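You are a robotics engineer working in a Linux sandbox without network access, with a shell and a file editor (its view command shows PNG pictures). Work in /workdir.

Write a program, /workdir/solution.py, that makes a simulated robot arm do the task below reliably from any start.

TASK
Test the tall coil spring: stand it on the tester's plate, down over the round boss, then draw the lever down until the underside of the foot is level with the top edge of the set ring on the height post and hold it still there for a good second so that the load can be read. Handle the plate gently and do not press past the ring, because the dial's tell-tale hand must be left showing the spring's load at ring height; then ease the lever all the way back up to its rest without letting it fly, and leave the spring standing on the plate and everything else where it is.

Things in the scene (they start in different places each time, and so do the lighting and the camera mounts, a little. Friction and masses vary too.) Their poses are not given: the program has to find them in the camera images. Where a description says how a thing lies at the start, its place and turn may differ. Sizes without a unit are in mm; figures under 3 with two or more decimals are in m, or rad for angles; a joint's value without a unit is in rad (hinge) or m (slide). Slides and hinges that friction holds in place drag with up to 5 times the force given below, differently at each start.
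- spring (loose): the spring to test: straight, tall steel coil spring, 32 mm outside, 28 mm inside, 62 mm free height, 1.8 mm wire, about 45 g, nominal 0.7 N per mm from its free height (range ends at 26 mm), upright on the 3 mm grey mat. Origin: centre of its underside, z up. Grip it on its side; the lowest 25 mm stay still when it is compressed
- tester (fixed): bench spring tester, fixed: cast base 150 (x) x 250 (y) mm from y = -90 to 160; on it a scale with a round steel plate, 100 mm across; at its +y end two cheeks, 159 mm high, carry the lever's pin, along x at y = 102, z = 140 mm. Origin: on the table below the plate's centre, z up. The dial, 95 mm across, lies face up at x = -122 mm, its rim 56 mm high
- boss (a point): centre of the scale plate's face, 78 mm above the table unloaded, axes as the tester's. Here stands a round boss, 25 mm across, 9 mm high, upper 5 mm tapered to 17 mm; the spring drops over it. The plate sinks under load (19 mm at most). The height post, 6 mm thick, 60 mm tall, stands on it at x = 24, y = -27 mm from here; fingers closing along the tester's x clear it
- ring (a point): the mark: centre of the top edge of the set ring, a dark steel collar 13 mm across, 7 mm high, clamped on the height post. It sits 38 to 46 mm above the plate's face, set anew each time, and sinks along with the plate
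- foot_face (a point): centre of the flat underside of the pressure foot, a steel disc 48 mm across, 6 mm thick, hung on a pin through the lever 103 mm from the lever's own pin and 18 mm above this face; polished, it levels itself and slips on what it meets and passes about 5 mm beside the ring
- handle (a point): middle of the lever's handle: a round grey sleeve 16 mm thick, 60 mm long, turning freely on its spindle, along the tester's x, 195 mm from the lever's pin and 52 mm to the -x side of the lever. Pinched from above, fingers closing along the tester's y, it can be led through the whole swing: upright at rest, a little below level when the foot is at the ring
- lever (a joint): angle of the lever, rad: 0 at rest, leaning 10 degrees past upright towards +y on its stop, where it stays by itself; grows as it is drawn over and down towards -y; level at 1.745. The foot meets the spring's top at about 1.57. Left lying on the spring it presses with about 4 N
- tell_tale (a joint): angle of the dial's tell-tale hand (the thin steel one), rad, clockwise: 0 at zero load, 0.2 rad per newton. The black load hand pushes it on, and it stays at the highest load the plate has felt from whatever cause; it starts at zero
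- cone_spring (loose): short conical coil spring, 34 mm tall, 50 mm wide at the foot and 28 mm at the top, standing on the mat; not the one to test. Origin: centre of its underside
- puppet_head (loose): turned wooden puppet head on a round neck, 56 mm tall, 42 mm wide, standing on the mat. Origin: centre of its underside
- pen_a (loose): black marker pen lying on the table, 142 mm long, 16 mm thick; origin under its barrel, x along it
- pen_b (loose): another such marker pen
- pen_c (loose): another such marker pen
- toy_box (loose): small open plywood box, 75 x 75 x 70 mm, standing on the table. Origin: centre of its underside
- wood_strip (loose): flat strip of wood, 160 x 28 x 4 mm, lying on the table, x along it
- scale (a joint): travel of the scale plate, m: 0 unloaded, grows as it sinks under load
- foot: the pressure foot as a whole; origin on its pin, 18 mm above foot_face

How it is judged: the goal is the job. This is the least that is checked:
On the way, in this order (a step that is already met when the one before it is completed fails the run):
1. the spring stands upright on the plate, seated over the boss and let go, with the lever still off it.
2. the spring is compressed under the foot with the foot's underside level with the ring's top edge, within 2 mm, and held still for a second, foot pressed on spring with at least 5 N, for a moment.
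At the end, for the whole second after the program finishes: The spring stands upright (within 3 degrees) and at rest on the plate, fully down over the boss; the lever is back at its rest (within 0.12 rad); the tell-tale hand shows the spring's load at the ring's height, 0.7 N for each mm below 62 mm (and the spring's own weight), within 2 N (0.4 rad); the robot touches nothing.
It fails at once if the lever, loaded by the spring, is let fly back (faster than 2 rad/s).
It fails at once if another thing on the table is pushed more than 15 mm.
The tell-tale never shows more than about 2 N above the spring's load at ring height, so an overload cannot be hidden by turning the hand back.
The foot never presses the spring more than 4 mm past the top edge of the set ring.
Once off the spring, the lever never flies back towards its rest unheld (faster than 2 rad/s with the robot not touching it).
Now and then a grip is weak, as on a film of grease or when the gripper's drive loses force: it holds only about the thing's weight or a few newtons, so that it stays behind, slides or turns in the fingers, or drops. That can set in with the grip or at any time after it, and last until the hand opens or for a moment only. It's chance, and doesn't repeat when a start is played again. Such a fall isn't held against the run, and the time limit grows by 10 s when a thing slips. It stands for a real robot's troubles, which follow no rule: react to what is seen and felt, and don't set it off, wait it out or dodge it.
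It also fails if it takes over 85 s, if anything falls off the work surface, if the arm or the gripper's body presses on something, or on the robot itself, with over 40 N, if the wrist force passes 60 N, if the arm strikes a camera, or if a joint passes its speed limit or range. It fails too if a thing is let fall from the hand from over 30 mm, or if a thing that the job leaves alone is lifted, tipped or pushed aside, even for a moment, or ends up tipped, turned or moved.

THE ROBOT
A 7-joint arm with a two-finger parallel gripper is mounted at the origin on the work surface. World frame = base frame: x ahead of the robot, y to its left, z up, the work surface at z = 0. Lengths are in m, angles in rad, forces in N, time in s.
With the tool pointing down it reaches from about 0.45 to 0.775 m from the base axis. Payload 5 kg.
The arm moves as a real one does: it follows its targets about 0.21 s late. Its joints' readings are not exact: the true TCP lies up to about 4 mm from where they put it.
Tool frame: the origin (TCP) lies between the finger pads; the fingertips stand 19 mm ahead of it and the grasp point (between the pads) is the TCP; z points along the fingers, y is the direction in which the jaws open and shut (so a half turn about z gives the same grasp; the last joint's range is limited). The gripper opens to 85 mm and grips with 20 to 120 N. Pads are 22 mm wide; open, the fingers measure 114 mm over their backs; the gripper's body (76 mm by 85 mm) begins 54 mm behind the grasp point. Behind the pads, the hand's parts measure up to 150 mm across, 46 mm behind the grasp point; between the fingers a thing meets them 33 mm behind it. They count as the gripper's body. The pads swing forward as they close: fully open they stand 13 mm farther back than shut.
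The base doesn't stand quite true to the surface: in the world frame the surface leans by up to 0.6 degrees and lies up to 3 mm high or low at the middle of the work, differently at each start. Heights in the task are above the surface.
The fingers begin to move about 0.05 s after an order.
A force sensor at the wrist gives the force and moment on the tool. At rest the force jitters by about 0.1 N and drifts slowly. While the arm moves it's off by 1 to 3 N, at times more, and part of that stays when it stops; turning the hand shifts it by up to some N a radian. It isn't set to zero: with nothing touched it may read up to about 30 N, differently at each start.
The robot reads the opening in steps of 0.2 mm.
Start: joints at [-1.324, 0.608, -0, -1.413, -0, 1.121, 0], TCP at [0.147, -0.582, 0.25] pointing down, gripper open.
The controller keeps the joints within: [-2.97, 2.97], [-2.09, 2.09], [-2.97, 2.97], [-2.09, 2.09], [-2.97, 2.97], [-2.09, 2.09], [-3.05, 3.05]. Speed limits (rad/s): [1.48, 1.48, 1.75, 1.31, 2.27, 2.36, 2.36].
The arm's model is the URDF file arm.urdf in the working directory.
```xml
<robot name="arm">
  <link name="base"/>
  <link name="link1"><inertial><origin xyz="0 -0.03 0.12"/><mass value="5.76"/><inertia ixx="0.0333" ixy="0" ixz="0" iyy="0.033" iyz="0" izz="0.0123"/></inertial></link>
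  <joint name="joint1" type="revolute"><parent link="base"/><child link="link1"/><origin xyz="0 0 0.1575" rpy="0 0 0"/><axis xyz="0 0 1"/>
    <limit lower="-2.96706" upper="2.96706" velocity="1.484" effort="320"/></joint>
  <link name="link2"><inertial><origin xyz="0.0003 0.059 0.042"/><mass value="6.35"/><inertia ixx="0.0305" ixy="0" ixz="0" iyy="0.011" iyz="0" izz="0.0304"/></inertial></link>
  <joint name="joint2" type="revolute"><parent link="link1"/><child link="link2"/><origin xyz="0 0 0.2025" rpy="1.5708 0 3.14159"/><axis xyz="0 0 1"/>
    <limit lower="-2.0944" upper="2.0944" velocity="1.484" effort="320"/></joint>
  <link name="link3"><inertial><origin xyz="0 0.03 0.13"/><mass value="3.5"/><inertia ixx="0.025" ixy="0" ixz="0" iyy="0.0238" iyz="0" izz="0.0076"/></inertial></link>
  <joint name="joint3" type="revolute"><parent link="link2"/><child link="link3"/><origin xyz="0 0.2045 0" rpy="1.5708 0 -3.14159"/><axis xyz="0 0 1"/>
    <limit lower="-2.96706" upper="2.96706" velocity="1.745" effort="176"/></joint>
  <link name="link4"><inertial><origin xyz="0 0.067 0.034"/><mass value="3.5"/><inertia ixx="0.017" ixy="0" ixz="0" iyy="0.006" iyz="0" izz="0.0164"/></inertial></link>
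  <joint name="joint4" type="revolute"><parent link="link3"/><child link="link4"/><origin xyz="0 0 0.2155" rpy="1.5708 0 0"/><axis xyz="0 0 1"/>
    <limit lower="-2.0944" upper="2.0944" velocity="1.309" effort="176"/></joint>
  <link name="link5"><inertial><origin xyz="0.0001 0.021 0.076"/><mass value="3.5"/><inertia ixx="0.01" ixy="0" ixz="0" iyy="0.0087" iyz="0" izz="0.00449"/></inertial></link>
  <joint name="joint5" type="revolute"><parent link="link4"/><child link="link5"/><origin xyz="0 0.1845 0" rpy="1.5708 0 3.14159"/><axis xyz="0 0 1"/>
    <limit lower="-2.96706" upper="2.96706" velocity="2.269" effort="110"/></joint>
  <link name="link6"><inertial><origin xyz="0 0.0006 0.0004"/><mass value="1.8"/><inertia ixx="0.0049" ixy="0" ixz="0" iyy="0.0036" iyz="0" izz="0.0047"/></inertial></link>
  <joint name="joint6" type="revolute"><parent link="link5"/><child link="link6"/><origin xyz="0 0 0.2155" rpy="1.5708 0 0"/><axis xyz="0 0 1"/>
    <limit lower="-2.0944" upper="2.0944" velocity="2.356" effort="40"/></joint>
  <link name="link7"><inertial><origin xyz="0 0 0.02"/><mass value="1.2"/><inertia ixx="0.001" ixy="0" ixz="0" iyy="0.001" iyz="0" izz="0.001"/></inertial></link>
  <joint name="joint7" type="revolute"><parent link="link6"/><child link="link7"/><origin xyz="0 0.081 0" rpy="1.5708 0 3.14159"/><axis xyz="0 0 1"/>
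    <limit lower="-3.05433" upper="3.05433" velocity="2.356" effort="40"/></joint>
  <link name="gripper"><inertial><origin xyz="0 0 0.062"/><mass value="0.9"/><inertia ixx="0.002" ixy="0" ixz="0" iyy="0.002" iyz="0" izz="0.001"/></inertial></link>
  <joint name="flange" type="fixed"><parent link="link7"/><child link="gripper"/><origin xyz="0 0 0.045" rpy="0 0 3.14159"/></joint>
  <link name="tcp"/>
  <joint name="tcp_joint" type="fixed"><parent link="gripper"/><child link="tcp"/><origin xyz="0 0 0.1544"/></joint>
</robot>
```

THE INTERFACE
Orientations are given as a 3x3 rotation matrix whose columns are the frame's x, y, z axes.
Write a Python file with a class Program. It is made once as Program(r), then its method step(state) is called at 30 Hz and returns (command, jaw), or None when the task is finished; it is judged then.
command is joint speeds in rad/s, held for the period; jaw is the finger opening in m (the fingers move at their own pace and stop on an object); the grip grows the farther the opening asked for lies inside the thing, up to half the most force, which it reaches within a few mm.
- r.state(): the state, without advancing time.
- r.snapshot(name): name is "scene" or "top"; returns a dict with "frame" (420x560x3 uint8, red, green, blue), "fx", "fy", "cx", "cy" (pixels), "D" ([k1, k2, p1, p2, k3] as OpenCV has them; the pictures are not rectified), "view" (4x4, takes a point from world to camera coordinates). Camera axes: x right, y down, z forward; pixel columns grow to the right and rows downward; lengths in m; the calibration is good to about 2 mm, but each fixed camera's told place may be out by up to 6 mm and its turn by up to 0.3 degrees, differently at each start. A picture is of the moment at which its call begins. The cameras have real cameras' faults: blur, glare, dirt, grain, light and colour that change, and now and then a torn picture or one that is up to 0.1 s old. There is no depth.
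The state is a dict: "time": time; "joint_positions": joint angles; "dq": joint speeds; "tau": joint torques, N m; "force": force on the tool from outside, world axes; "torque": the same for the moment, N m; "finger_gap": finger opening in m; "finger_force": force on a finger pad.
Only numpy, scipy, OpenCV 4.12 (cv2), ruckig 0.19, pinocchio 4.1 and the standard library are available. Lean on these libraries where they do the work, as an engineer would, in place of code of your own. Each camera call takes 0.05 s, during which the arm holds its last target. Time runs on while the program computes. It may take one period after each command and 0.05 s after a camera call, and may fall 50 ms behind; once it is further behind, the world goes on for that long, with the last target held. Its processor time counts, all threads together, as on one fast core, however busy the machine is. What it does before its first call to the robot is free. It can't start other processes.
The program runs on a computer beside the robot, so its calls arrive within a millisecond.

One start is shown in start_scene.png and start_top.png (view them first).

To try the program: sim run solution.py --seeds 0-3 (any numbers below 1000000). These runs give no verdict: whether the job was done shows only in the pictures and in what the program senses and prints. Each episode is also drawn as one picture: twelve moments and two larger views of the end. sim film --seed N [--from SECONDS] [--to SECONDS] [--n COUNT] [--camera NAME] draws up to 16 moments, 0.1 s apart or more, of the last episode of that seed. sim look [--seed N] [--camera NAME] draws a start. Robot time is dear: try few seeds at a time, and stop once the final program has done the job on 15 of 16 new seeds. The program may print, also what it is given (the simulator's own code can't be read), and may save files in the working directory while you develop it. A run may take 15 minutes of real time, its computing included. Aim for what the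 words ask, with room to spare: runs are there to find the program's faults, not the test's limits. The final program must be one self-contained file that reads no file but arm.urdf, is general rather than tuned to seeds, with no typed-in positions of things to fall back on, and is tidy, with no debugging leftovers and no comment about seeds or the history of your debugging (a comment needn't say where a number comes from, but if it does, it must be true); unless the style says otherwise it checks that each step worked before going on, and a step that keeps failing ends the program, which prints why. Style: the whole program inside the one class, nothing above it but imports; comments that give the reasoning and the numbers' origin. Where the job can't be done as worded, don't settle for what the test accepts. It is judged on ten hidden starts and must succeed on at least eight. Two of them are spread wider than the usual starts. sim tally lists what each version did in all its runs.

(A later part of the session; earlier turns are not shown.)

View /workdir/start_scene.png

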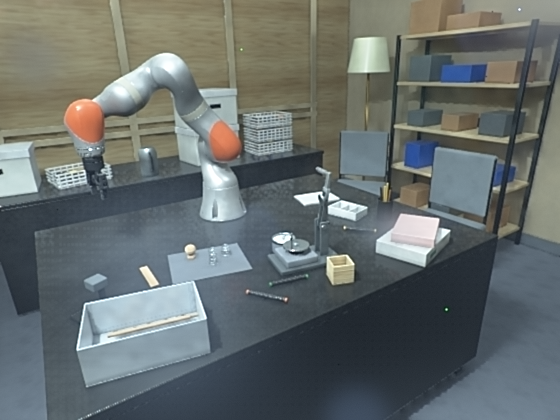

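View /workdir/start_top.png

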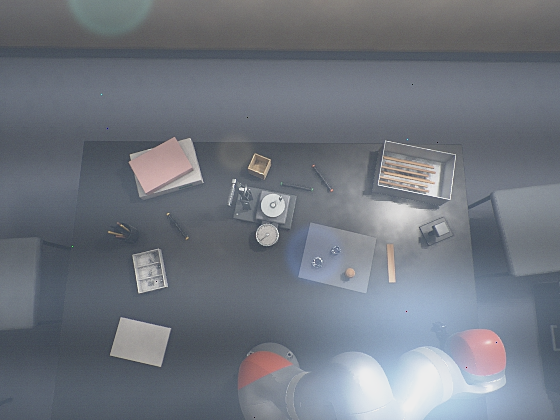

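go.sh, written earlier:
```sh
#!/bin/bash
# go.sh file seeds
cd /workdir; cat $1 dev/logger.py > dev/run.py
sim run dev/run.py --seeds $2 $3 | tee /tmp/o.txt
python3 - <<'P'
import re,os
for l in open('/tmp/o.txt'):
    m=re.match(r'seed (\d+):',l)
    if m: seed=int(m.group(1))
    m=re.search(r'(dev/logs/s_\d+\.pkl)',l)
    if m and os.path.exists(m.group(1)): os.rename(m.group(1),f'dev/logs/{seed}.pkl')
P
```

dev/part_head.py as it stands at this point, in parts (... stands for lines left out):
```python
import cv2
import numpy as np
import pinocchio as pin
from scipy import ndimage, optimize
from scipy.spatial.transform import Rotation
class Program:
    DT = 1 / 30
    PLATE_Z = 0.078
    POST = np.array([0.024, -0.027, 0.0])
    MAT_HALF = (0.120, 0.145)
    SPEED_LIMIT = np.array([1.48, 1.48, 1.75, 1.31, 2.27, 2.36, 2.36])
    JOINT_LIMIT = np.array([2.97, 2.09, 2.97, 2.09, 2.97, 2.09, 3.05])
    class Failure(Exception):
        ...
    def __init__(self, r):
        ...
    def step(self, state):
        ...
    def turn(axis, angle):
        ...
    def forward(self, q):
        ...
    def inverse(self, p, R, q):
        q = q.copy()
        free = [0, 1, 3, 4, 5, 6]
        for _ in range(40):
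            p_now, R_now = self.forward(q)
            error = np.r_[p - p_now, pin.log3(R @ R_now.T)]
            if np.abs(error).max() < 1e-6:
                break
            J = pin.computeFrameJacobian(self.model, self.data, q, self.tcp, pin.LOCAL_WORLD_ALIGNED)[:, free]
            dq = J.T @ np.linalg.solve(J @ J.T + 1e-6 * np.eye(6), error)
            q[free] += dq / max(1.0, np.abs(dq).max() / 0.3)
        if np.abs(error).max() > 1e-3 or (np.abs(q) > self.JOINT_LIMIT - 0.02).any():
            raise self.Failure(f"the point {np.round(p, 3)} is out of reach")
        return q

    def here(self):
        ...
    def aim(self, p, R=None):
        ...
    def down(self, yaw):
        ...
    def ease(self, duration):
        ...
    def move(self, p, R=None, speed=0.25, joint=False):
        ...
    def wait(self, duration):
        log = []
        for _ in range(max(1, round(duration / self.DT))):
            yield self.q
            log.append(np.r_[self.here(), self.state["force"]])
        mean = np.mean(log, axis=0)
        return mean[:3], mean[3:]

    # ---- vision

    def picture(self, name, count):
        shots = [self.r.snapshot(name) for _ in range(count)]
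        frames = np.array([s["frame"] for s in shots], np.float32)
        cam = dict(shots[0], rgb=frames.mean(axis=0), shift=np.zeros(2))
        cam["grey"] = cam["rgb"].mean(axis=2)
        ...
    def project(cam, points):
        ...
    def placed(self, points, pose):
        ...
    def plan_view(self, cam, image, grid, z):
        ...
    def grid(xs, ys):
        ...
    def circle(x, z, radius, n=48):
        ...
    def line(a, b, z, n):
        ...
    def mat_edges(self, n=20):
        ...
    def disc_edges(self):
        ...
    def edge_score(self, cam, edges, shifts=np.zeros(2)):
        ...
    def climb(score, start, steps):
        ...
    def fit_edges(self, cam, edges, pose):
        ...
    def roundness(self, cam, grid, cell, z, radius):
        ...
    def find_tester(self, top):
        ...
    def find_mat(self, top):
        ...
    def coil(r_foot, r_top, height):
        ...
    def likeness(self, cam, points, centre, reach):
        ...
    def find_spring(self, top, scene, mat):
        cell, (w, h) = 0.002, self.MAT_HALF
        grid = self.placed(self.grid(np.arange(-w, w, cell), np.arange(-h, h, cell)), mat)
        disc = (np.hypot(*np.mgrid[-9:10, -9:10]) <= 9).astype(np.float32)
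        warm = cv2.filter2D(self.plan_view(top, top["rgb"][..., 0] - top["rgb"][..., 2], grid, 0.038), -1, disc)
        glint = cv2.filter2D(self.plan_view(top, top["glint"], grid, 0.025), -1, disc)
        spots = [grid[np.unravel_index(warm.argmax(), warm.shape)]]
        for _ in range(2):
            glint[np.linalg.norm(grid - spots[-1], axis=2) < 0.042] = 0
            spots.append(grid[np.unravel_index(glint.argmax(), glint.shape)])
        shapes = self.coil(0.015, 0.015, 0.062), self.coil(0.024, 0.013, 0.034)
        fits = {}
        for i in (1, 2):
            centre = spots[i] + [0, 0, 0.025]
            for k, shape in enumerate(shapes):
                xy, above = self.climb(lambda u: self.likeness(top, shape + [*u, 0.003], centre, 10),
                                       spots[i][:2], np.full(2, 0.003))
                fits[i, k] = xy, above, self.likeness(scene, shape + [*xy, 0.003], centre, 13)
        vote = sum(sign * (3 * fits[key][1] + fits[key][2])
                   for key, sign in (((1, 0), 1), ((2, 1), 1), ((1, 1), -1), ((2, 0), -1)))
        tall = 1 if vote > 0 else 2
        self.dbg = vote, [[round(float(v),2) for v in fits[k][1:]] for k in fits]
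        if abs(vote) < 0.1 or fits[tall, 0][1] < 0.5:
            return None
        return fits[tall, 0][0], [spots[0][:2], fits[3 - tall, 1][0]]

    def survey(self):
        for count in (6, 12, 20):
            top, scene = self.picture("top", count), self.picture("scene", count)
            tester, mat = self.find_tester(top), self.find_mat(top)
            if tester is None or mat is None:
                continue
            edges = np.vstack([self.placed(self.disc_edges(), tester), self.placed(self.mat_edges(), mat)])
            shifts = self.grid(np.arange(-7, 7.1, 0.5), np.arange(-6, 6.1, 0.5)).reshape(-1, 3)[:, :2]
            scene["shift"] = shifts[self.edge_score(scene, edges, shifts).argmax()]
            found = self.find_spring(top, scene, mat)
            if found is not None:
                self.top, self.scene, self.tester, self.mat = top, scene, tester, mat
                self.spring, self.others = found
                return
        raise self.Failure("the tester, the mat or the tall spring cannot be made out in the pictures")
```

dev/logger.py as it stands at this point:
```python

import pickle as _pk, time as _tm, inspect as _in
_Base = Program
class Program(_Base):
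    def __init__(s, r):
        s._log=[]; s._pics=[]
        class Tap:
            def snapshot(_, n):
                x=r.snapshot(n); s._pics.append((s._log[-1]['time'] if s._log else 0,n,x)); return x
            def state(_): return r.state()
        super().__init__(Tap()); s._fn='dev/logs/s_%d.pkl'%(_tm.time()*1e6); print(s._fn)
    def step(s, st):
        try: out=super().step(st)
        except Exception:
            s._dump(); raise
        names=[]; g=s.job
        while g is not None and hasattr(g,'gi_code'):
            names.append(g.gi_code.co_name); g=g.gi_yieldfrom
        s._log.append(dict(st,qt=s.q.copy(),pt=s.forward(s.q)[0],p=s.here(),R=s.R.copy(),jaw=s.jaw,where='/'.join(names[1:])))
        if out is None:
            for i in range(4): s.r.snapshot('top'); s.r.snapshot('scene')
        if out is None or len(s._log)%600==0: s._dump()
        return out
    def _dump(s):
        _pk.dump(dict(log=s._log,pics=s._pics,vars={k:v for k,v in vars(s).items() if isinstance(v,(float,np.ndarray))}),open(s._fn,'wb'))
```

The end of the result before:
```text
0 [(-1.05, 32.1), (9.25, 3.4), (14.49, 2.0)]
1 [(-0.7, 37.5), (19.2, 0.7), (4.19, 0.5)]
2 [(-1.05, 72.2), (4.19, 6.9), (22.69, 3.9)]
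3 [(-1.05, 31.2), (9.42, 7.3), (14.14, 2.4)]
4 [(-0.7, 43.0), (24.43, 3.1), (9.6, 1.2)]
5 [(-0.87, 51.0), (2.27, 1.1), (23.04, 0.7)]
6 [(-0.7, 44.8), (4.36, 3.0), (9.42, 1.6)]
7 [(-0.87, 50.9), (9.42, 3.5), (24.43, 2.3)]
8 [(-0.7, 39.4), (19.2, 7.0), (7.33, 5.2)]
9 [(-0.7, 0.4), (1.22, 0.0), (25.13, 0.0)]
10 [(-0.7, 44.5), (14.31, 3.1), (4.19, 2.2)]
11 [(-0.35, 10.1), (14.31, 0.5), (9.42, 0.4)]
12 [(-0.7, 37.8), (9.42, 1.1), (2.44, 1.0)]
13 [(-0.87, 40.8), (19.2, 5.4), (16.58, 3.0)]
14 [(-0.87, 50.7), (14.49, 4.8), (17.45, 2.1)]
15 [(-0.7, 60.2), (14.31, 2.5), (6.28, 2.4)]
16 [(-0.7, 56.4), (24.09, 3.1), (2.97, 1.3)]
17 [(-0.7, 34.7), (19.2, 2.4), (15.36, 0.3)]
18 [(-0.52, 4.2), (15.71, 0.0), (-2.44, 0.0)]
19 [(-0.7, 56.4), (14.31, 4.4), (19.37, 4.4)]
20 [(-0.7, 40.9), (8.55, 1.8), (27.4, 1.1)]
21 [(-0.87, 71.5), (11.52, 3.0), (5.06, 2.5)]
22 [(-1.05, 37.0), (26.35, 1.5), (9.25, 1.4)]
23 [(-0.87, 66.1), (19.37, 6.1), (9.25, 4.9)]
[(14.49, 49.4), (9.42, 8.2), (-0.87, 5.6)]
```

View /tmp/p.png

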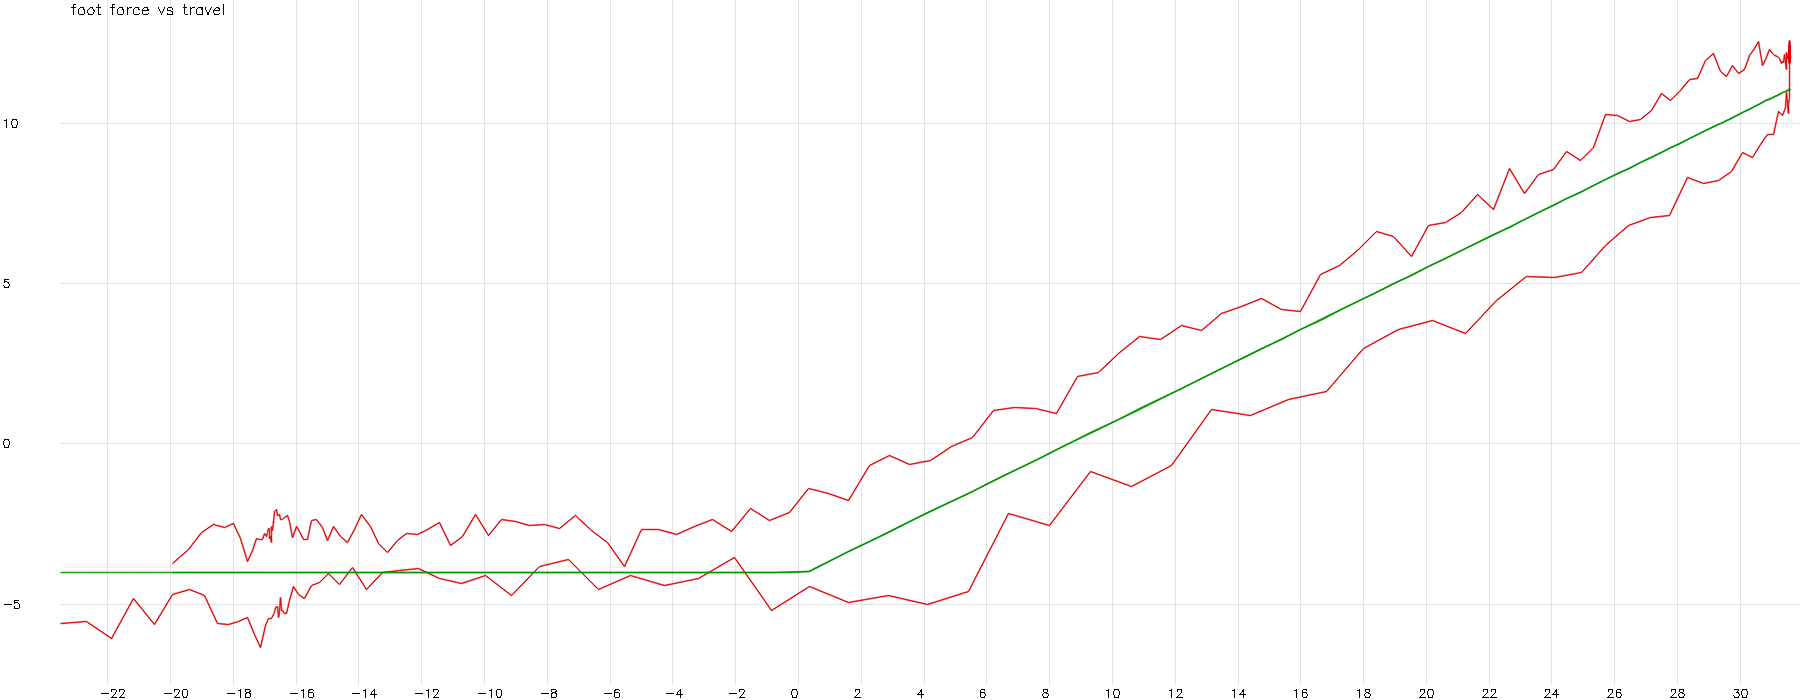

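```bash
cd /workdir; cat > solution.py <<'E'
import cv2
import numpy as np
import pinocchio as pin
from scipy import ndimage, optimize
from scipy.spatial.transform import Rotation


class Program:
    """Stands the tall spring on the tester and presses it down to the set ring.

    A pixel spans 4 mm and a camera may be a centimetre out, so the pictures only say roughly where
    things are. The millimetres come from touch: the fingers feel the plate, the height post and
    the ring, which ties the tester to the arm's own coordinates and gives the ring's height.
    The job is a generator that yields one joint target per period. Units: m, rad, N, s.
    """

    # The robot, as specified.
    DT = 1 / 30
    SPEED_LIMIT = np.array([1.48, 1.48, 1.75, 1.31, 2.27, 2.36, 2.36])
    JOINT_LIMIT = np.array([2.97, 2.09, 2.97, 2.09, 2.97, 2.09, 3.05])
    TIP = 0.019
    UP = np.array([0.0, 0.0, 1.0])

    # The tester in its own frame, and the spring, as specified.
    PLATE_Z = 0.078
    POST_X, POST_Y, POST_HEIGHT, POST_RADIUS = 0.024, -0.027, 0.060, 0.003
    PIN_Y, PIN_Z = 0.102, 0.140
    HANDLE_X, HANDLE_ARM = -0.052, 0.195
    FOOT_ARM, FOOT_DROP = 0.103, 0.018
    UPRIGHT = np.radians(10)
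    DIAL_X, DIAL_GAIN = -0.122, 0.2
    FREE_HEIGHT, SPRING_RATE, SPRING_WEIGHT = 0.062, 700.0, 0.44

    # Measured: the scale by pressing on it, the others in the top camera's pictures.
    SCALE_RATE = 1550.0
    MAT_HALF = (0.120, 0.145)
    BASE_Z = 0.018
    DIAL_ZERO = np.radians(144)

    # The TCP's height above the spring's underside: the top coil stays 8 mm short of the palm
    # (33 mm behind the TCP) and the fingertips pass 9 mm above the boss.
    GRIP_Z = 0.037
    # The hand leans this far about the handle. The swing then runs 55 degrees either side of the
    # pads' normal, so their faces carry the load, and the arm leaves the dial in the top view.
    TILT = np.radians(45)

    class Failure(Exception):
        """A step did not work; the message says why."""

    def __init__(self, r):
        cv2.setNumThreads(1)
        self.r = r
        self.model = pin.buildModelFromUrdf("arm.urdf")
        self.data = self.model.createData()
        self.tcp = self.model.getFrameId("tcp")
        self.q = None  # joint target; self.p and self.R are the TCP pose that belongs to it
        self.jaw = 0.085
        self.level = 0.0  # the table's height under the tester, as the arm feels it
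        self.job = self.run()

    def step(self, state):
        self.state = state
        if self.q is None:
            self.q = np.array(state["joint_positions"], float)
            self.p, self.R = self.home = self.forward(self.q)
        target = next(self.job, None)
        if target is None:
            return None
        most = 0.85 * self.SPEED_LIMIT
        speed = np.clip((target - self.q) / self.DT, -most, most)
        self.q = self.q + speed * self.DT
        return speed, self.jaw

    # ------------------------------------------------------------------ the job

    def run(self):
        try:
            self.survey()
            yield from self.persist(self.gauge_tester, 2)
            yield from self.persist(self.load_spring, 4)
            yield from self.persist(self.test_spring, 3)
            print("Done: the spring is tested and the lever is back at its rest.")
        except self.Failure as why:
            print(f"Giving up: {why}")

    def persist(self, task, tries):
        """Runs a step until it works, backing the hand straight out after each failure."""
        for attempt in range(tries):
            try:
                return (yield from task(attempt))
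            except self.Failure as why:
                print(f"{task.__name__}, try {attempt + 1}, at {self.state['time']:.0f} s: {why}")
                yield from self.wait(0.3)
                yield from self.move(self.p - 0.07 * self.R[:, 2], guard=np.inf)
        raise self.Failure(f"{task.__name__} failed {tries} times")

    def gauge_tester(self, attempt):
        """Feels the plate's height, the post's place and the ring's height."""
        # The same opening for plate and ring, so that the fingertips stand alike for both: it
        # passes the 6 mm post and lands on the 13 mm ring.
        slot = 0.0085
        face = self.PLATE_Z + self.TIP
        self.jaw = slot
        # This spot stays on the plate and off boss and post with the picture 16 mm out.
        spot = (-0.040, 0.019)
        yield from self.move(self.at(*spot, 0.20), R=self.facing(np.pi / 2), joint=True)
        yield from self.move(self.at(*spot, face + 0.011))
        plate = yield from self.touch(0.024, 0.012)
        if plate is None:
            raise self.Failure("the plate is not under the fingers")
        self.level = plate - face

        # The fingertips go 9 mm below the post's top, 5 mm above the highest ring.
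        clear, beside = face + self.POST_HEIGHT + 0.016, face + self.POST_HEIGHT - 0.009
        yield from self.move(self.at(*spot, clear))
        self.jaw = 0.050
        yield from self.move(self.at(self.POST_X, self.POST_Y, clear))
        yield from self.move(self.at(self.POST_X, self.POST_Y, beside))
        # A pinch gives the post's place along the jaws only, and is true only if the post met the
        # flat of a 22 mm pad. So go on crosswise until a correction stays well inside that.
        for count in range(4):
            post = yield from self.pinch_post()
            settled = count > 0 and np.linalg.norm(post - self.p) < 0.009
            yield from self.move(post, R=self.R if settled else self.facing(count % 2 * np.pi / 2))
            if settled:
                break
        else:
            raise self.Failure("the pinches on the post do not agree")
        # The picture's error is nearly the same all over the table, so everything moves with it.
        error = (self.p - self.at(self.POST_X, self.POST_Y, 0.0))[:2]
        self.offset = self.offset + [*error, 0.0]

        self.jaw = slot
        yield from self.wait(0.2)
        ring = yield from self.touch(0.020, 0.010)
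        if ring is None or not 0.0365 < ring - plate < 0.0475:
            raise self.Failure("no ring is felt 38 to 46 mm above the plate")
        height = np.clip(ring - plate, 0.038, 0.046)
        self.ring_load = self.SPRING_RATE * (self.FREE_HEIGHT - height) + self.SPRING_WEIGHT
        print(f"The ring is {1000 * height:.1f} mm above the plate: {self.ring_load:.1f} N to be shown.")
        print("DBG offset", self.offset * 1e3, self.level * 1e3, self.scene["shift"])
        yield from self.move(self.at(self.POST_X, self.POST_Y, clear))

    def pinch_post(self):
        """Closes the fingers until one meets the post and returns the TCP place centred on it.

        The arm stands still meanwhile, which keeps the force reading clean, and the fingers stop
        four times sooner than the arm would.
        """
        start, opening = self.p, self.jaw
        for aside in (0.0, 0.017, -0.017):
            if aside:
                yield from self.move(start + aside * self.R[:, 0])
            yield from self.wait(0.25)
            zero = yield from self.wait(0.1)
            while self.state["finger_gap"] > 0.003:
                self.jaw = max(0.0, self.jaw - 0.035 * self.DT)
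                yield self.q
                push = (self.state["force"] - zero) @ self.R[:, 1]
                if abs(push) > 2.0 or self.state["finger_force"] > 0.3:
                    reach = self.state["finger_gap"] / 2 - self.POST_RADIUS
                    self.jaw = 0.042
                    yield from self.wait(0.15)
                    return self.p + np.sign(push) * reach * self.R[:, 1]
            self.jaw = opening
            yield from self.wait(0.5)
        raise self.Failure("the post is not between the fingers")

    def load_spring(self, attempt):
        """Picks the spring up, stands it over the boss and checks that it is fully down."""
        if attempt:
            raise self.Failure("no recovery yet")
        yield from self.pick_spring()
        # The spring's underside travels 12 mm above the post and comes in on the side away from it.
        carry = self.PLATE_Z + self.POST_HEIGHT + 0.012 + self.GRIP_Z
        yield from self.move(np.r_[self.p[:2], carry + self.level], self.at(-0.015, -0.070, carry),
                             self.at(0.0, 0.0, carry), R=self.facing(np.pi / 2), holding=True)
        # Lowered by feel from 45 mm up, in case it has slid down between the pads.
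        seated = self.at(0.0, 0.0, self.PLATE_Z + self.GRIP_Z)
        yield from self.move(seated + 0.045 * self.UP, holding=True)
        contact = yield from self.touch(0.060, 0.015, holding=True)
        if contact is None:
            raise self.Failure("the spring does not meet the plate")
        print("DBG seat", (contact - seated[2]) * 1e3, (self.p - seated) * 1e3)
        self.jaw = 0.046
        yield from self.wait(0.4)

        # On the boss's taper the spring would stand at least 4 mm too high: feel its top coil.
        top = self.at(0.0, 0.0, self.PLATE_Z + self.FREE_HEIGHT + self.TIP)
        yield from self.move(top + 0.013 * self.UP)
        self.jaw = 0.022
        yield from self.wait(0.15)
        contact = yield from self.touch(0.020, 0.015)
        if contact is None:
            raise self.Failure("the spring is not standing on the plate")
        print("DBG top", (contact - top[2]) * 1e3)
        if contact - top[2] > 0.0015:
            raise self.Failure("the spring is not fully down over the boss")

    def pick_spring(self):
        """Grips the upright spring, centred both ways.

        The picture leaves it up to 3 mm out and the boss has 1.5 mm of play, so the fingers first
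        nudge it onto their middle along one direction, then turn a quarter and grip.
        """
        spot = self.spring + self.offset + (self.level + self.GRIP_Z) * self.UP
        yaw = self.roomy_yaw()
        above = np.r_[spot[:2], max(spot[2] + 0.075, 0.15)]
        self.jaw = 0.052
        yield from self.move(np.r_[above[:2], max(above[2], self.p[2])], spot + 0.055 * self.UP, R=self.facing(yaw))
        yield from self.move(spot, speed=0.06, guard=7.0)
        yield from self.wait(0.2)
        yield from self.close(0.0332)
        self.jaw = 0.048
        yield from self.wait(0.1)
        yield from self.move(spot, R=self.facing(yaw + np.pi / 2))
        yield from self.wait(0.15)
        yield from self.close(0.029)
        print("DBG grip", self.state["finger_gap"], self.state["finger_force"], np.degrees(yaw))
        if not 0.031 < self.state["finger_gap"] < 0.035:
            raise self.Failure("the fingers did not close on a 32 mm spring")

    def roomy_yaw(self):
        """The hand's turn from which a quarter turn keeps the fingers clear of the neighbours."""
        def room(yaw):
            # A finger is taken as a disc of 16 mm radius, 34 mm out; a neighbour as one of 25 mm.
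            sweep = self.tester[2] + yaw + np.linspace(np.pi / 2, np.pi, 10)
            out = 0.034 * np.c_[np.cos(sweep), np.sin(sweep)]
            fingers = self.spring[:2] + np.vstack([out, -out])
            return min(np.linalg.norm(fingers - other, axis=1).min() for other in self.others) - 0.041

        return max(np.radians(np.arange(-100, 61, 10)), key=lambda a: min(room(a), 0.025) - 0.001 * abs(a))

    def test_spring(self, attempt):
        """Takes the handle, presses to the ring, holds, and leads the lever back to its rest."""
        R = self.handle_turn()
        # Taken 3 mm ahead of its rest, the lever is lifted off its stop, not forced against it.
        rest = 0.018
        self.angle, self.give = rest, np.zeros(3)
        self.jaw = 0.045
        approach = self.handle(rest) - 0.07 * R[:, 2]
        yield from self.move(np.r_[self.p[:2], max(self.p[2], 0.23)], approach, R=R)
        yield from self.move(self.handle(rest), speed=0.08)
        yield from self.wait(0.3)
        self.zero = yield from self.wait(0.15)
        yield from self.close(0.0145)
        self.grip_gap = self.state["finger_gap"]
        try:
            if not 0.0148 < self.grip_gap < 0.018:
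                raise self.Failure("the fingers did not close on the 16 mm handle")
            yield from self.press()
        except self.Failure:
            yield from self.release_lever(rest)
            raise
        yield from self.release_lever(rest)
        yield from self.move(self.p - 0.07 * R[:, 2])
        yield from self.move(self.p + self.turn("z", self.tester[2]) @ [0.0, -0.10, 0.0])
        yield from self.wait(0.4)

    def press(self):
        """Closes in on the ring's load from below, since the tell-tale never comes back."""
        # Just above the spring (met at 1.57) the wrist feels the lever's weight and friction alone.
        yield from self.swing(1.47, 0.35)
        yield from self.wait(0.35)
        unloaded = self.foot_force((yield from self.wait(0.25)))
        # 2.5 N short is 3.6 mm of spring, more than the lever's geometry can be out.
        yield from self.swing(self.angle_for(self.ring_load - 2.5), 0.11, watch=True)
        for _ in range(3):
            missing = self.ring_load - (yield from self.load_now(unloaded))
            if abs(missing) < 0.4:
                break
            if abs(missing) > 6.0:
                raise self.Failure(f"the load is {missing:.1f} N short of what the lever's angle should give")
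            yield from self.swing(self.angle_for(self.load_at(self.angle) + missing), 0.06, watch=True)
        else:
            missing = self.ring_load - (yield from self.load_now(unloaded))
            if abs(missing) > 1.0:
                raise self.Failure("the load does not settle at the ring's")
        for _ in range(round(1.5 / self.DT)):
            yield self.q
            self.check_handle()
        print(f"Held at the ring with {self.ring_load - missing:.1f} N on the plate.")

    def load_now(self, unloaded):
        """The load on the plate: the median of what lever angle, wrist force and dial say."""
        yield from self.wait(0.35)
        force = yield from self.wait(0.25)
        self.check_handle()
        loads = [self.load_at(self.felt_angle()), self.foot_force(force) - unloaded + self.SPRING_WEIGHT]
        dial = self.read_dial(self.picture("top", 4))
        print("DBG loads", np.round(loads, 2), dial, round(self.ring_load, 2), self.give * 1e3)
        return np.median(loads if dial is None else loads + [dial])

    def check_handle(self):
        if abs(self.state["finger_gap"] - self.grip_gap) > 0.0025 or self.state["finger_force"] < 0.1:
            raise self.Failure("the grip on the handle gave way")

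    def release_lever(self, rest):
        """Eases the lever off the spring and up to its rest before the fingers open."""
        if self.angle > 1.5:
            yield from self.swing(1.47, 0.25)
        yield from self.swing(rest, 0.38)
        yield from self.wait(0.3)
        self.jaw = 0.045
        yield from self.wait(0.45)

    def swing(self, angle, speed, watch=False):
        """Leads the handle along its arc, at the given mean speed in rad/s.

        The arm is stiff (11 to 40 N/mm measured), so a degree of error in the tester's turn would
        strain it by tens of newtons. The hand therefore gives way within the plane of its pads,
        which leaves the lever's angle as it is. The gain is as high as the arm's lag allows.
        """
        start, normal = self.angle, self.R[:, 1]
        for s in self.ease(max(abs(angle - start) / speed, 0.5)):
            self.angle = start + s * (angle - start)
            force = self.state["force"] - self.zero
            self.give += 0.00013 * self.DT * self.beyond(force - (force @ normal) * normal, 2.0)
            self.give = np.clip(self.give, -0.010, 0.010)
            yield self.aim(self.handle(self.angle) + self.give)
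            if watch:
                self.check_handle()

    # ------------------------------------------------------------------ the tester's geometry

    def at(self, x, y, z):
        """A point of the tester, in the arm's coordinates."""
        return self.placed(np.array([x, y, z + self.level]), self.tester) + self.offset

    def facing(self, yaw):
        """Tool down, the jaws closing along the tester's y (yaw 0) or x (a quarter turn)."""
        return self.turn("z", self.tester[2] + yaw) @ np.diag([1.0, -1.0, -1.0])

    def handle(self, angle):
        over = angle - self.UPRIGHT
        return self.at(self.HANDLE_X, self.PIN_Y - self.HANDLE_ARM * np.sin(over),
                       self.PIN_Z + self.HANDLE_ARM * np.cos(over))

    def handle_turn(self):
        """The hand's turn for the swing. With the tester near the base the elbow would fold too
        far; a turn about the jaws' own axis takes the wrist outwards and leaves the pads' plane."""
        for lean in np.radians([0, 8, 16, 24, 32, -12]):
            R = self.facing(0.0) @ self.turn("x", self.TILT) @ self.turn("y", -lean)
            q = self.q
            try:
                for angle in np.linspace(0.0, 1.95, 7):
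                    q = self.inverse(self.handle(angle), R, q, margin=0.07)
            except self.Failure:
                continue
            print("DBG lean", np.degrees(lean))
            return R
        raise self.Failure("the lever's swing is out of reach")

    def felt_angle(self):
        """The lever angle that puts the handle midway between the pads, where the joints say they are."""
        here = self.here()
        return optimize.brentq(lambda a: (self.handle(a) - here) @ self.R[:, 1], 1.0, 2.3)

    def load_at(self, angle):
        """The load on the plate at a lever angle: spring and scale yield in series."""
        face = self.PIN_Z + self.FOOT_ARM * np.cos(angle - self.UPRIGHT) - self.FOOT_DROP
        travel = self.PLATE_Z + self.FREE_HEIGHT - face + self.SPRING_WEIGHT / self.SPRING_RATE
        return travel / (1 / self.SPRING_RATE + 1 / self.SCALE_RATE)

    def angle_for(self, load):
        return optimize.brentq(lambda a: self.load_at(a) - load, 1.0, 2.3)

    def foot_force(self, force):
        """The upward force at the foot that balances a wrist force about the lever's pin."""
        angle = self.felt_angle()
        back = (self.handle(angle - 0.001) - self.handle(angle + 0.001)) / 0.002
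        return (force - self.zero) @ back / (self.FOOT_ARM * np.sin(angle - self.UPRIGHT))

    # ------------------------------------------------------------------ motion

    @staticmethod
    def turn(axis, angle):
        return Rotation.from_euler(axis, angle).as_matrix()

    @staticmethod
    def beyond(force, dead):
        """The part of a force that exceeds the sensor's error."""
        size = np.linalg.norm(force)
        return force * max(0.0, size - dead) / max(size, dead)

    def forward(self, q):
        pin.framesForwardKinematics(self.model, self.data, q)
        pose = self.data.oMf[self.tcp]
        return pose.translation.copy(), pose.rotation.copy()

    def inverse(self, p, R, q, margin=0.015):
        """Newton's method from q. Joint 3 stays put, so a pose always has the same joint angles
        and the same error, and what was felt there stays true."""
        q, free = q.copy(), [0, 1, 3, 4, 5, 6]
        for _ in range(40):
            p_now, R_now = self.forward(q)
            error = np.r_[p - p_now, pin.log3(R @ R_now.T)]
            if np.abs(error).max() < 1e-6:
                break
            J = pin.computeFrameJacobian(self.model, self.data, q, self.tcp, pin.LOCAL_WORLD_ALIGNED)[:, free]
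            dq = J.T @ np.linalg.solve(J @ J.T + 1e-6 * np.eye(6), error)
            q[free] += dq / max(1.0, np.abs(dq).max() / 0.3)
        if np.abs(error).max() > 1e-3 or (np.abs(q) > self.JOINT_LIMIT - margin).any():
            raise self.Failure(f"the point {np.round(p, 3)} is out of reach")
        return q

    def here(self):
        return self.forward(np.asarray(self.state["joint_positions"]))[0]

    def aim(self, p, R=None):
        R = self.R if R is None else R
        q = self.inverse(p, R, self.q)
        self.p, self.R = p, R
        return q

    def ease(self, duration):
        """Shares of the way, one per period, with no jump in speed or acceleration."""
        n = int(np.ceil(duration / self.DT))
        t = np.arange(1, n + 1) / n
        return t - np.sin(2 * np.pi * t) / (2 * np.pi)

    def move(self, *points, R=None, speed=0.3, joint=False, guard=14.0, holding=False):
        """Moves through the points with rounded corners, turning to R on the way.

        With joint set the joints run evenly to the one point instead, which takes the hand round
        the base. A force beyond the guard, or the loss of the held spring, stops the move.
        """
        R = self.R if R is None else R
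        p0, R0, q0, zero = self.p, self.R, self.q, self.state["force"]
        legs = np.diff([p0, *points], axis=0)
        # Each leg sets out when the one before has a third of its time left; accelerations stay
        # under 1.6 m/s2.
        times = [max(d / speed, 2.0 * np.sqrt(d), 0.25) for d in np.linalg.norm(legs, axis=1)]
        starts = np.cumsum([0.0] + [a - min(a, b) / 3 for a, b in zip(times, times[1:])])
        total = starts[-1] + times[-1]
        spin = pin.log3(R @ R0.T)
        q1 = self.inverse(points[-1], R, q0) if joint else None

        def path(duration):
            shares, q = self.ease(duration), q0
            for i, s in enumerate(shares):
                if joint:
                    q = q0 + s * (q1 - q0)
                else:
                    t = np.clip(((i + 1) / len(shares) * total - starts) / times, 0, 1)
                    p = p0 + (t - np.sin(2 * np.pi * t) / (2 * np.pi)) @ legs
                    q = self.inverse(p, pin.exp3(s * spin) @ R0, q)
                yield q

        # A trial run shows how much slower it must go to keep every joint under 80 % of its limit.
        duration = 1.0 if joint else total
        plan = list(path(duration))
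        load = (np.abs(np.diff([q0, *plan], axis=0)) / (0.8 * self.SPEED_LIMIT * self.DT)).max()
        for q in path(len(plan) * self.DT * load) if load > 1 else plan:
            yield q
            self.p, self.R = self.forward(q)
            if holding:
                self.check_spring()
            if np.linalg.norm(self.state["force"] - zero) > guard:
                yield from self.recoil()
                raise self.Failure("the hand ran into something")

    def recoil(self):
        """Takes back the part of the motion that the lagging arm has yet to make."""
        q = np.array(self.state["joint_positions"], float)
        q[2] = self.q[2]
        for _ in range(8):
            yield q
        self.p, self.R = self.forward(self.q)

    def check_spring(self):
        if self.state["finger_gap"] < 0.030:
            raise self.Failure("the spring slipped out of the fingers")

    def touch(self, depth, speed, holding=False):
        """Lowers the hand until it meets something; returns the TCP's height there, or None.

        The scale is soft: at 15 mm/s a touch loads it by about 6 N, well under the least test
        load of 11 N. A held spring is let follow the boss's taper sideways.
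        """
        yield from self.wait(0.2)
        zero = yield from self.wait(0.15)
        floor, before = self.p[2] - depth - 0.21 * speed, self.here()[2]
        while self.p[2] > floor:
            force = self.state["force"] - zero
            aside = 0.0003 * self.beyond(force * [1, 1, 0], 0.8) if holding else 0.0
            yield self.aim(self.p + (aside - speed * self.UP) * self.DT)
            height = self.here()[2]
            if holding:
                self.check_spring()
            pad = not holding and self.state["finger_force"] > 0.2
            if pad or (self.state["force"] - zero)[2] > 3.0:
                yield self.aim(np.r_[self.p[:2], height - 0.0005])
                return (height + before) / 2
            before = height
        return None

    def close(self, opening):
        """Closes slowly enough that a finger pushes the thing over to the other without a knock."""
        while self.jaw > opening:
            self.jaw = max(opening, self.jaw - 0.05 * self.DT)
            yield self.q
        yield from self.wait(0.2)

    def wait(self, duration):
        """Stands still and returns the mean wrist force."""
        forces = []
        for _ in range(round(duration / self.DT)):
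            yield self.q
            forces.append(self.state["force"])
        return np.mean(forces, axis=0)

E
python3 - <<'E'
s=open('/workdir/dev/part_head.py').read()
v=s[s.index('    # ---- vision'):]
v=v.replace("        self.dbg = vote, [[round(float(v),2) for v in fits[k][1:]] for k in fits]\n","")
v=v.replace("return fits[tall, 0][0], [","return np.r_[fits[tall, 0][0], 0.003], [")
v=v.replace("                self.spring, self.others = found\n","                self.spring, self.others = found\n                self.offset = np.zeros(3)\n")
v+='''
    def read_dial(self, top):
        angles, radii = np.radians(np.arange(0, 360, 1.5))[:, None], np.arange(0.012, 0.035, 0.002)
        x, y = radii * np.cos(self.DIAL_ZERO - angles), radii * np.sin(self.DIAL_ZERO - angles)
        uv = self.project(top, self.placed(np.stack([self.DIAL_X + x, y, np.full_like(x, 0.053)], -1), self.tester))
        face = ndimage.map_coordinates(top["grey"], [uv[..., 1], uv[..., 0]], order=1)
        dark = (ndimage.median_filter(face, (41, 1), mode="wrap") - face).mean(axis=1)
        dark = ndimage.gaussian_filter1d(dark, 2.0, mode="wrap")
        best = dark.argmax()
        rival = np.roll(dark, -best)[15:-15].max()
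        print("DBG dial", round(angles[best, 0] / 0.2, 2), round(float(dark[best]), 1), round(float(rival), 1))
        return angles[best, 0] / self.DIAL_GAIN if dark[best] > 2.0 + 2.0 * rival else None
'''
open('/workdir/solution.py','a').write(v)
E
cat >> dev/logger.py <<'E'
E
python3 - <<'E'
s=open('/workdir/dev/logger.py').read()
s=s.replace("            for i in range(4): s.r.snapshot('top'); s.r.snapshot('scene')\n","            print('DBG final dial',s.read_dial(s.picture('top',4)),getattr(s,'ring_load',0)); s.picture('scene',4)\n")
open('/workdir/dev/logger.py','w').write(s)
E
dev/go.sh solution.py 0-1;  python3 dev/plot.py 0
```

View /tmp/p.png

```text
seed 0: ran (52.43 s, 0.12 s of it while the program computed)
  peaks (forces smoothed over 0.04 s; joint_speed as a share of its limit): {'wrist_N': 14.18, 'joint_speed': 0.79}
  printed:
    dev/logs/s_1799215489683516.pkl
    The ring is 40.2 mm above the plate: 15.7 N to be shown.
    DBG offset [-6.00790113 -4.61849265  0.        ] 5.237144222201895 [-1.  -3.5]
    DBG grip 0.031324 59.85980152327102 20.0
    DBG seat 1.299874759563724 [-1.45028170e-03 -3.34261333e-04  5.71080030e-01]
    DBG top -1.6935105829358477
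    DBG lean 0.0
    DBG dial 12.57 25.7 2.5
    DBG loads [13.02 12.96] 12.566370614359172 15.7 [ 0.37537713  0.15106046 -0.23761173]
    DBG dial 15.05 28.0 2.4
    DBG loads [15.72 16.19] 15.053464798451092 15.7 [ 0.38096552  0.13172738 -0.22021186]
    Held at the ring with 15.7 N on the plate.
    Done: the spring is tested and the lever is back at its rest.
    DBG dial 15.05 25.1 15.5
    DBG final dial None 15.696860299642985
seed 1: ran (53.86 s, 0.12 s of it while the program computed)
  peaks (forces smoothed over 0.04 s; joint_speed as a share of its limit): {'wrist_N': 13.35, 'joint_speed': 0.79}
  printed:
    dev/logs/s_1799215489683503.pkl
    The ring is 44.2 mm above the plate: 12.9 N to be shown.
    DBG offset [  4.21588245 -13.92179377   0.        ] 2.4460253957272053 [-2.5  2. ]
    DBG grip 0.032144 58.871311345137656 0.0
    DBG seat -0.6913441336745957 [ 6.98461714e-05 -2.11022753e-05 -1.42421229e+00]
    DBG top -1.6918928929699206
    DBG lean 0.0
    DBG dial 10.08 23.9 1.3
    DBG loads [10.28 10.57] 10.079276430267251 12.89 [-1.97375669  0.75585387 -0.40536272]
    DBG dial 12.7 18.4 0.9
    DBG loads [12.85 13.07] 12.697270308258748 12.89 [-2.02565729  0.75083742 -0.39150041]
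    Held at the ring with 12.8 N on the plate.
    Done: the spring is tested and the lever is back at its rest.
    DBG dial 12.83 19.5 4.8
    DBG final dial 12.82817000215832 12.89349260714809
seed 0 drawn, picture: /workdir/pics/film_30_0.png
seed 1 drawn, picture: /workdir/pics/film_30_1.png
2 run
[(0.0, 'persist/gauge_tester/move'), (3.6, 'persist/gauge_tester/touch/wait'), (4.0, 'persist/gauge_tester/touch'), (4.7, 'persist/gauge_tester/move'), (6.2, 'persist/gauge_tester/pinch_post/wait'), (6.5, 'persist/gauge_tester/pinch_post'), (7.6, 'persist/gauge_tester/pinch_post/wait'), (7.7, 'persist/gauge_tester/move'), (9.3, 'persist/gauge_tester/pinch_post/wait'), (9.7, 'persist/gauge_tester/pinch_post'), (10.4, 'persist/gauge_tester/pinch_post/wait'), (10.5, 'persist/gauge_tester/move'), (10.8, 'persist/gauge_tester/wait'), (11.0, 'persist/gauge_tester/touch/wait'), (11.3, 'persist/gauge_tester/touch'), (12.7, 'persist/gauge_tester/move'), (13.1, 'persist/load_spring/pick_spring/move'), (15.8, 'persist/load_spring/pick_spring/wait'), (16.0, 'persist/load_spring/pick_spring/close'), (16.4, 'persist/load_spring/pick_spring/close/wait'), (16.6, 'persist/load_spring/pick_spring/wait'), (16.7, 'persist/load_spring/pick_spring/move'), (18.3, 'persist/load_spring/pick_spring/wait'), (18.5, 'persist/load_spring/pick_spring/close'), (18.9, 'persist/load_spring/pick_spring/close/wait'), (19.1, 'persist/load_spring/move'), (21.3, 'persist/load_spring/touch/wait'), (21.6, 'persist/load_spring/touch'), (24.8, 'persist/load_spring/wait'), (25.2, 'persist/load_spring/move'), (25.7, 'persist/load_spring/wait'), (25.8, 'persist/load_spring/touch/wait'), (26.2, 'persist/load_spring/touch'), (27.4, 'persist/test_spring/move'), (29.5, 'persist/test_spring/wait'), (30.0, 'persist/test_spring/close'), (30.6, 'persist/test_spring/close/wait'), (30.8, 'persist/test_spring/press/swing'), (35.0, 'persist/test_spring/press/wait'), (35.6, 'persist/test_spring/press/swing'), (38.9, 'persist/test_spring/press/load_now/wait'),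 (39.5, 'persist/test_spring/press/swing'), (40.6, 'persist/test_spring/press/load_now/wait'), (41.2, 'persist/test_spring/press'), (42.9, 'persist/test_spring/release_lever/swing'), (48.4, 'persist/test_spring/release_lever/wait'), (49.2, 'persist/test_spring/move'), (50.3, 'persist/test_spring/wait'), (50.7, '')]
```

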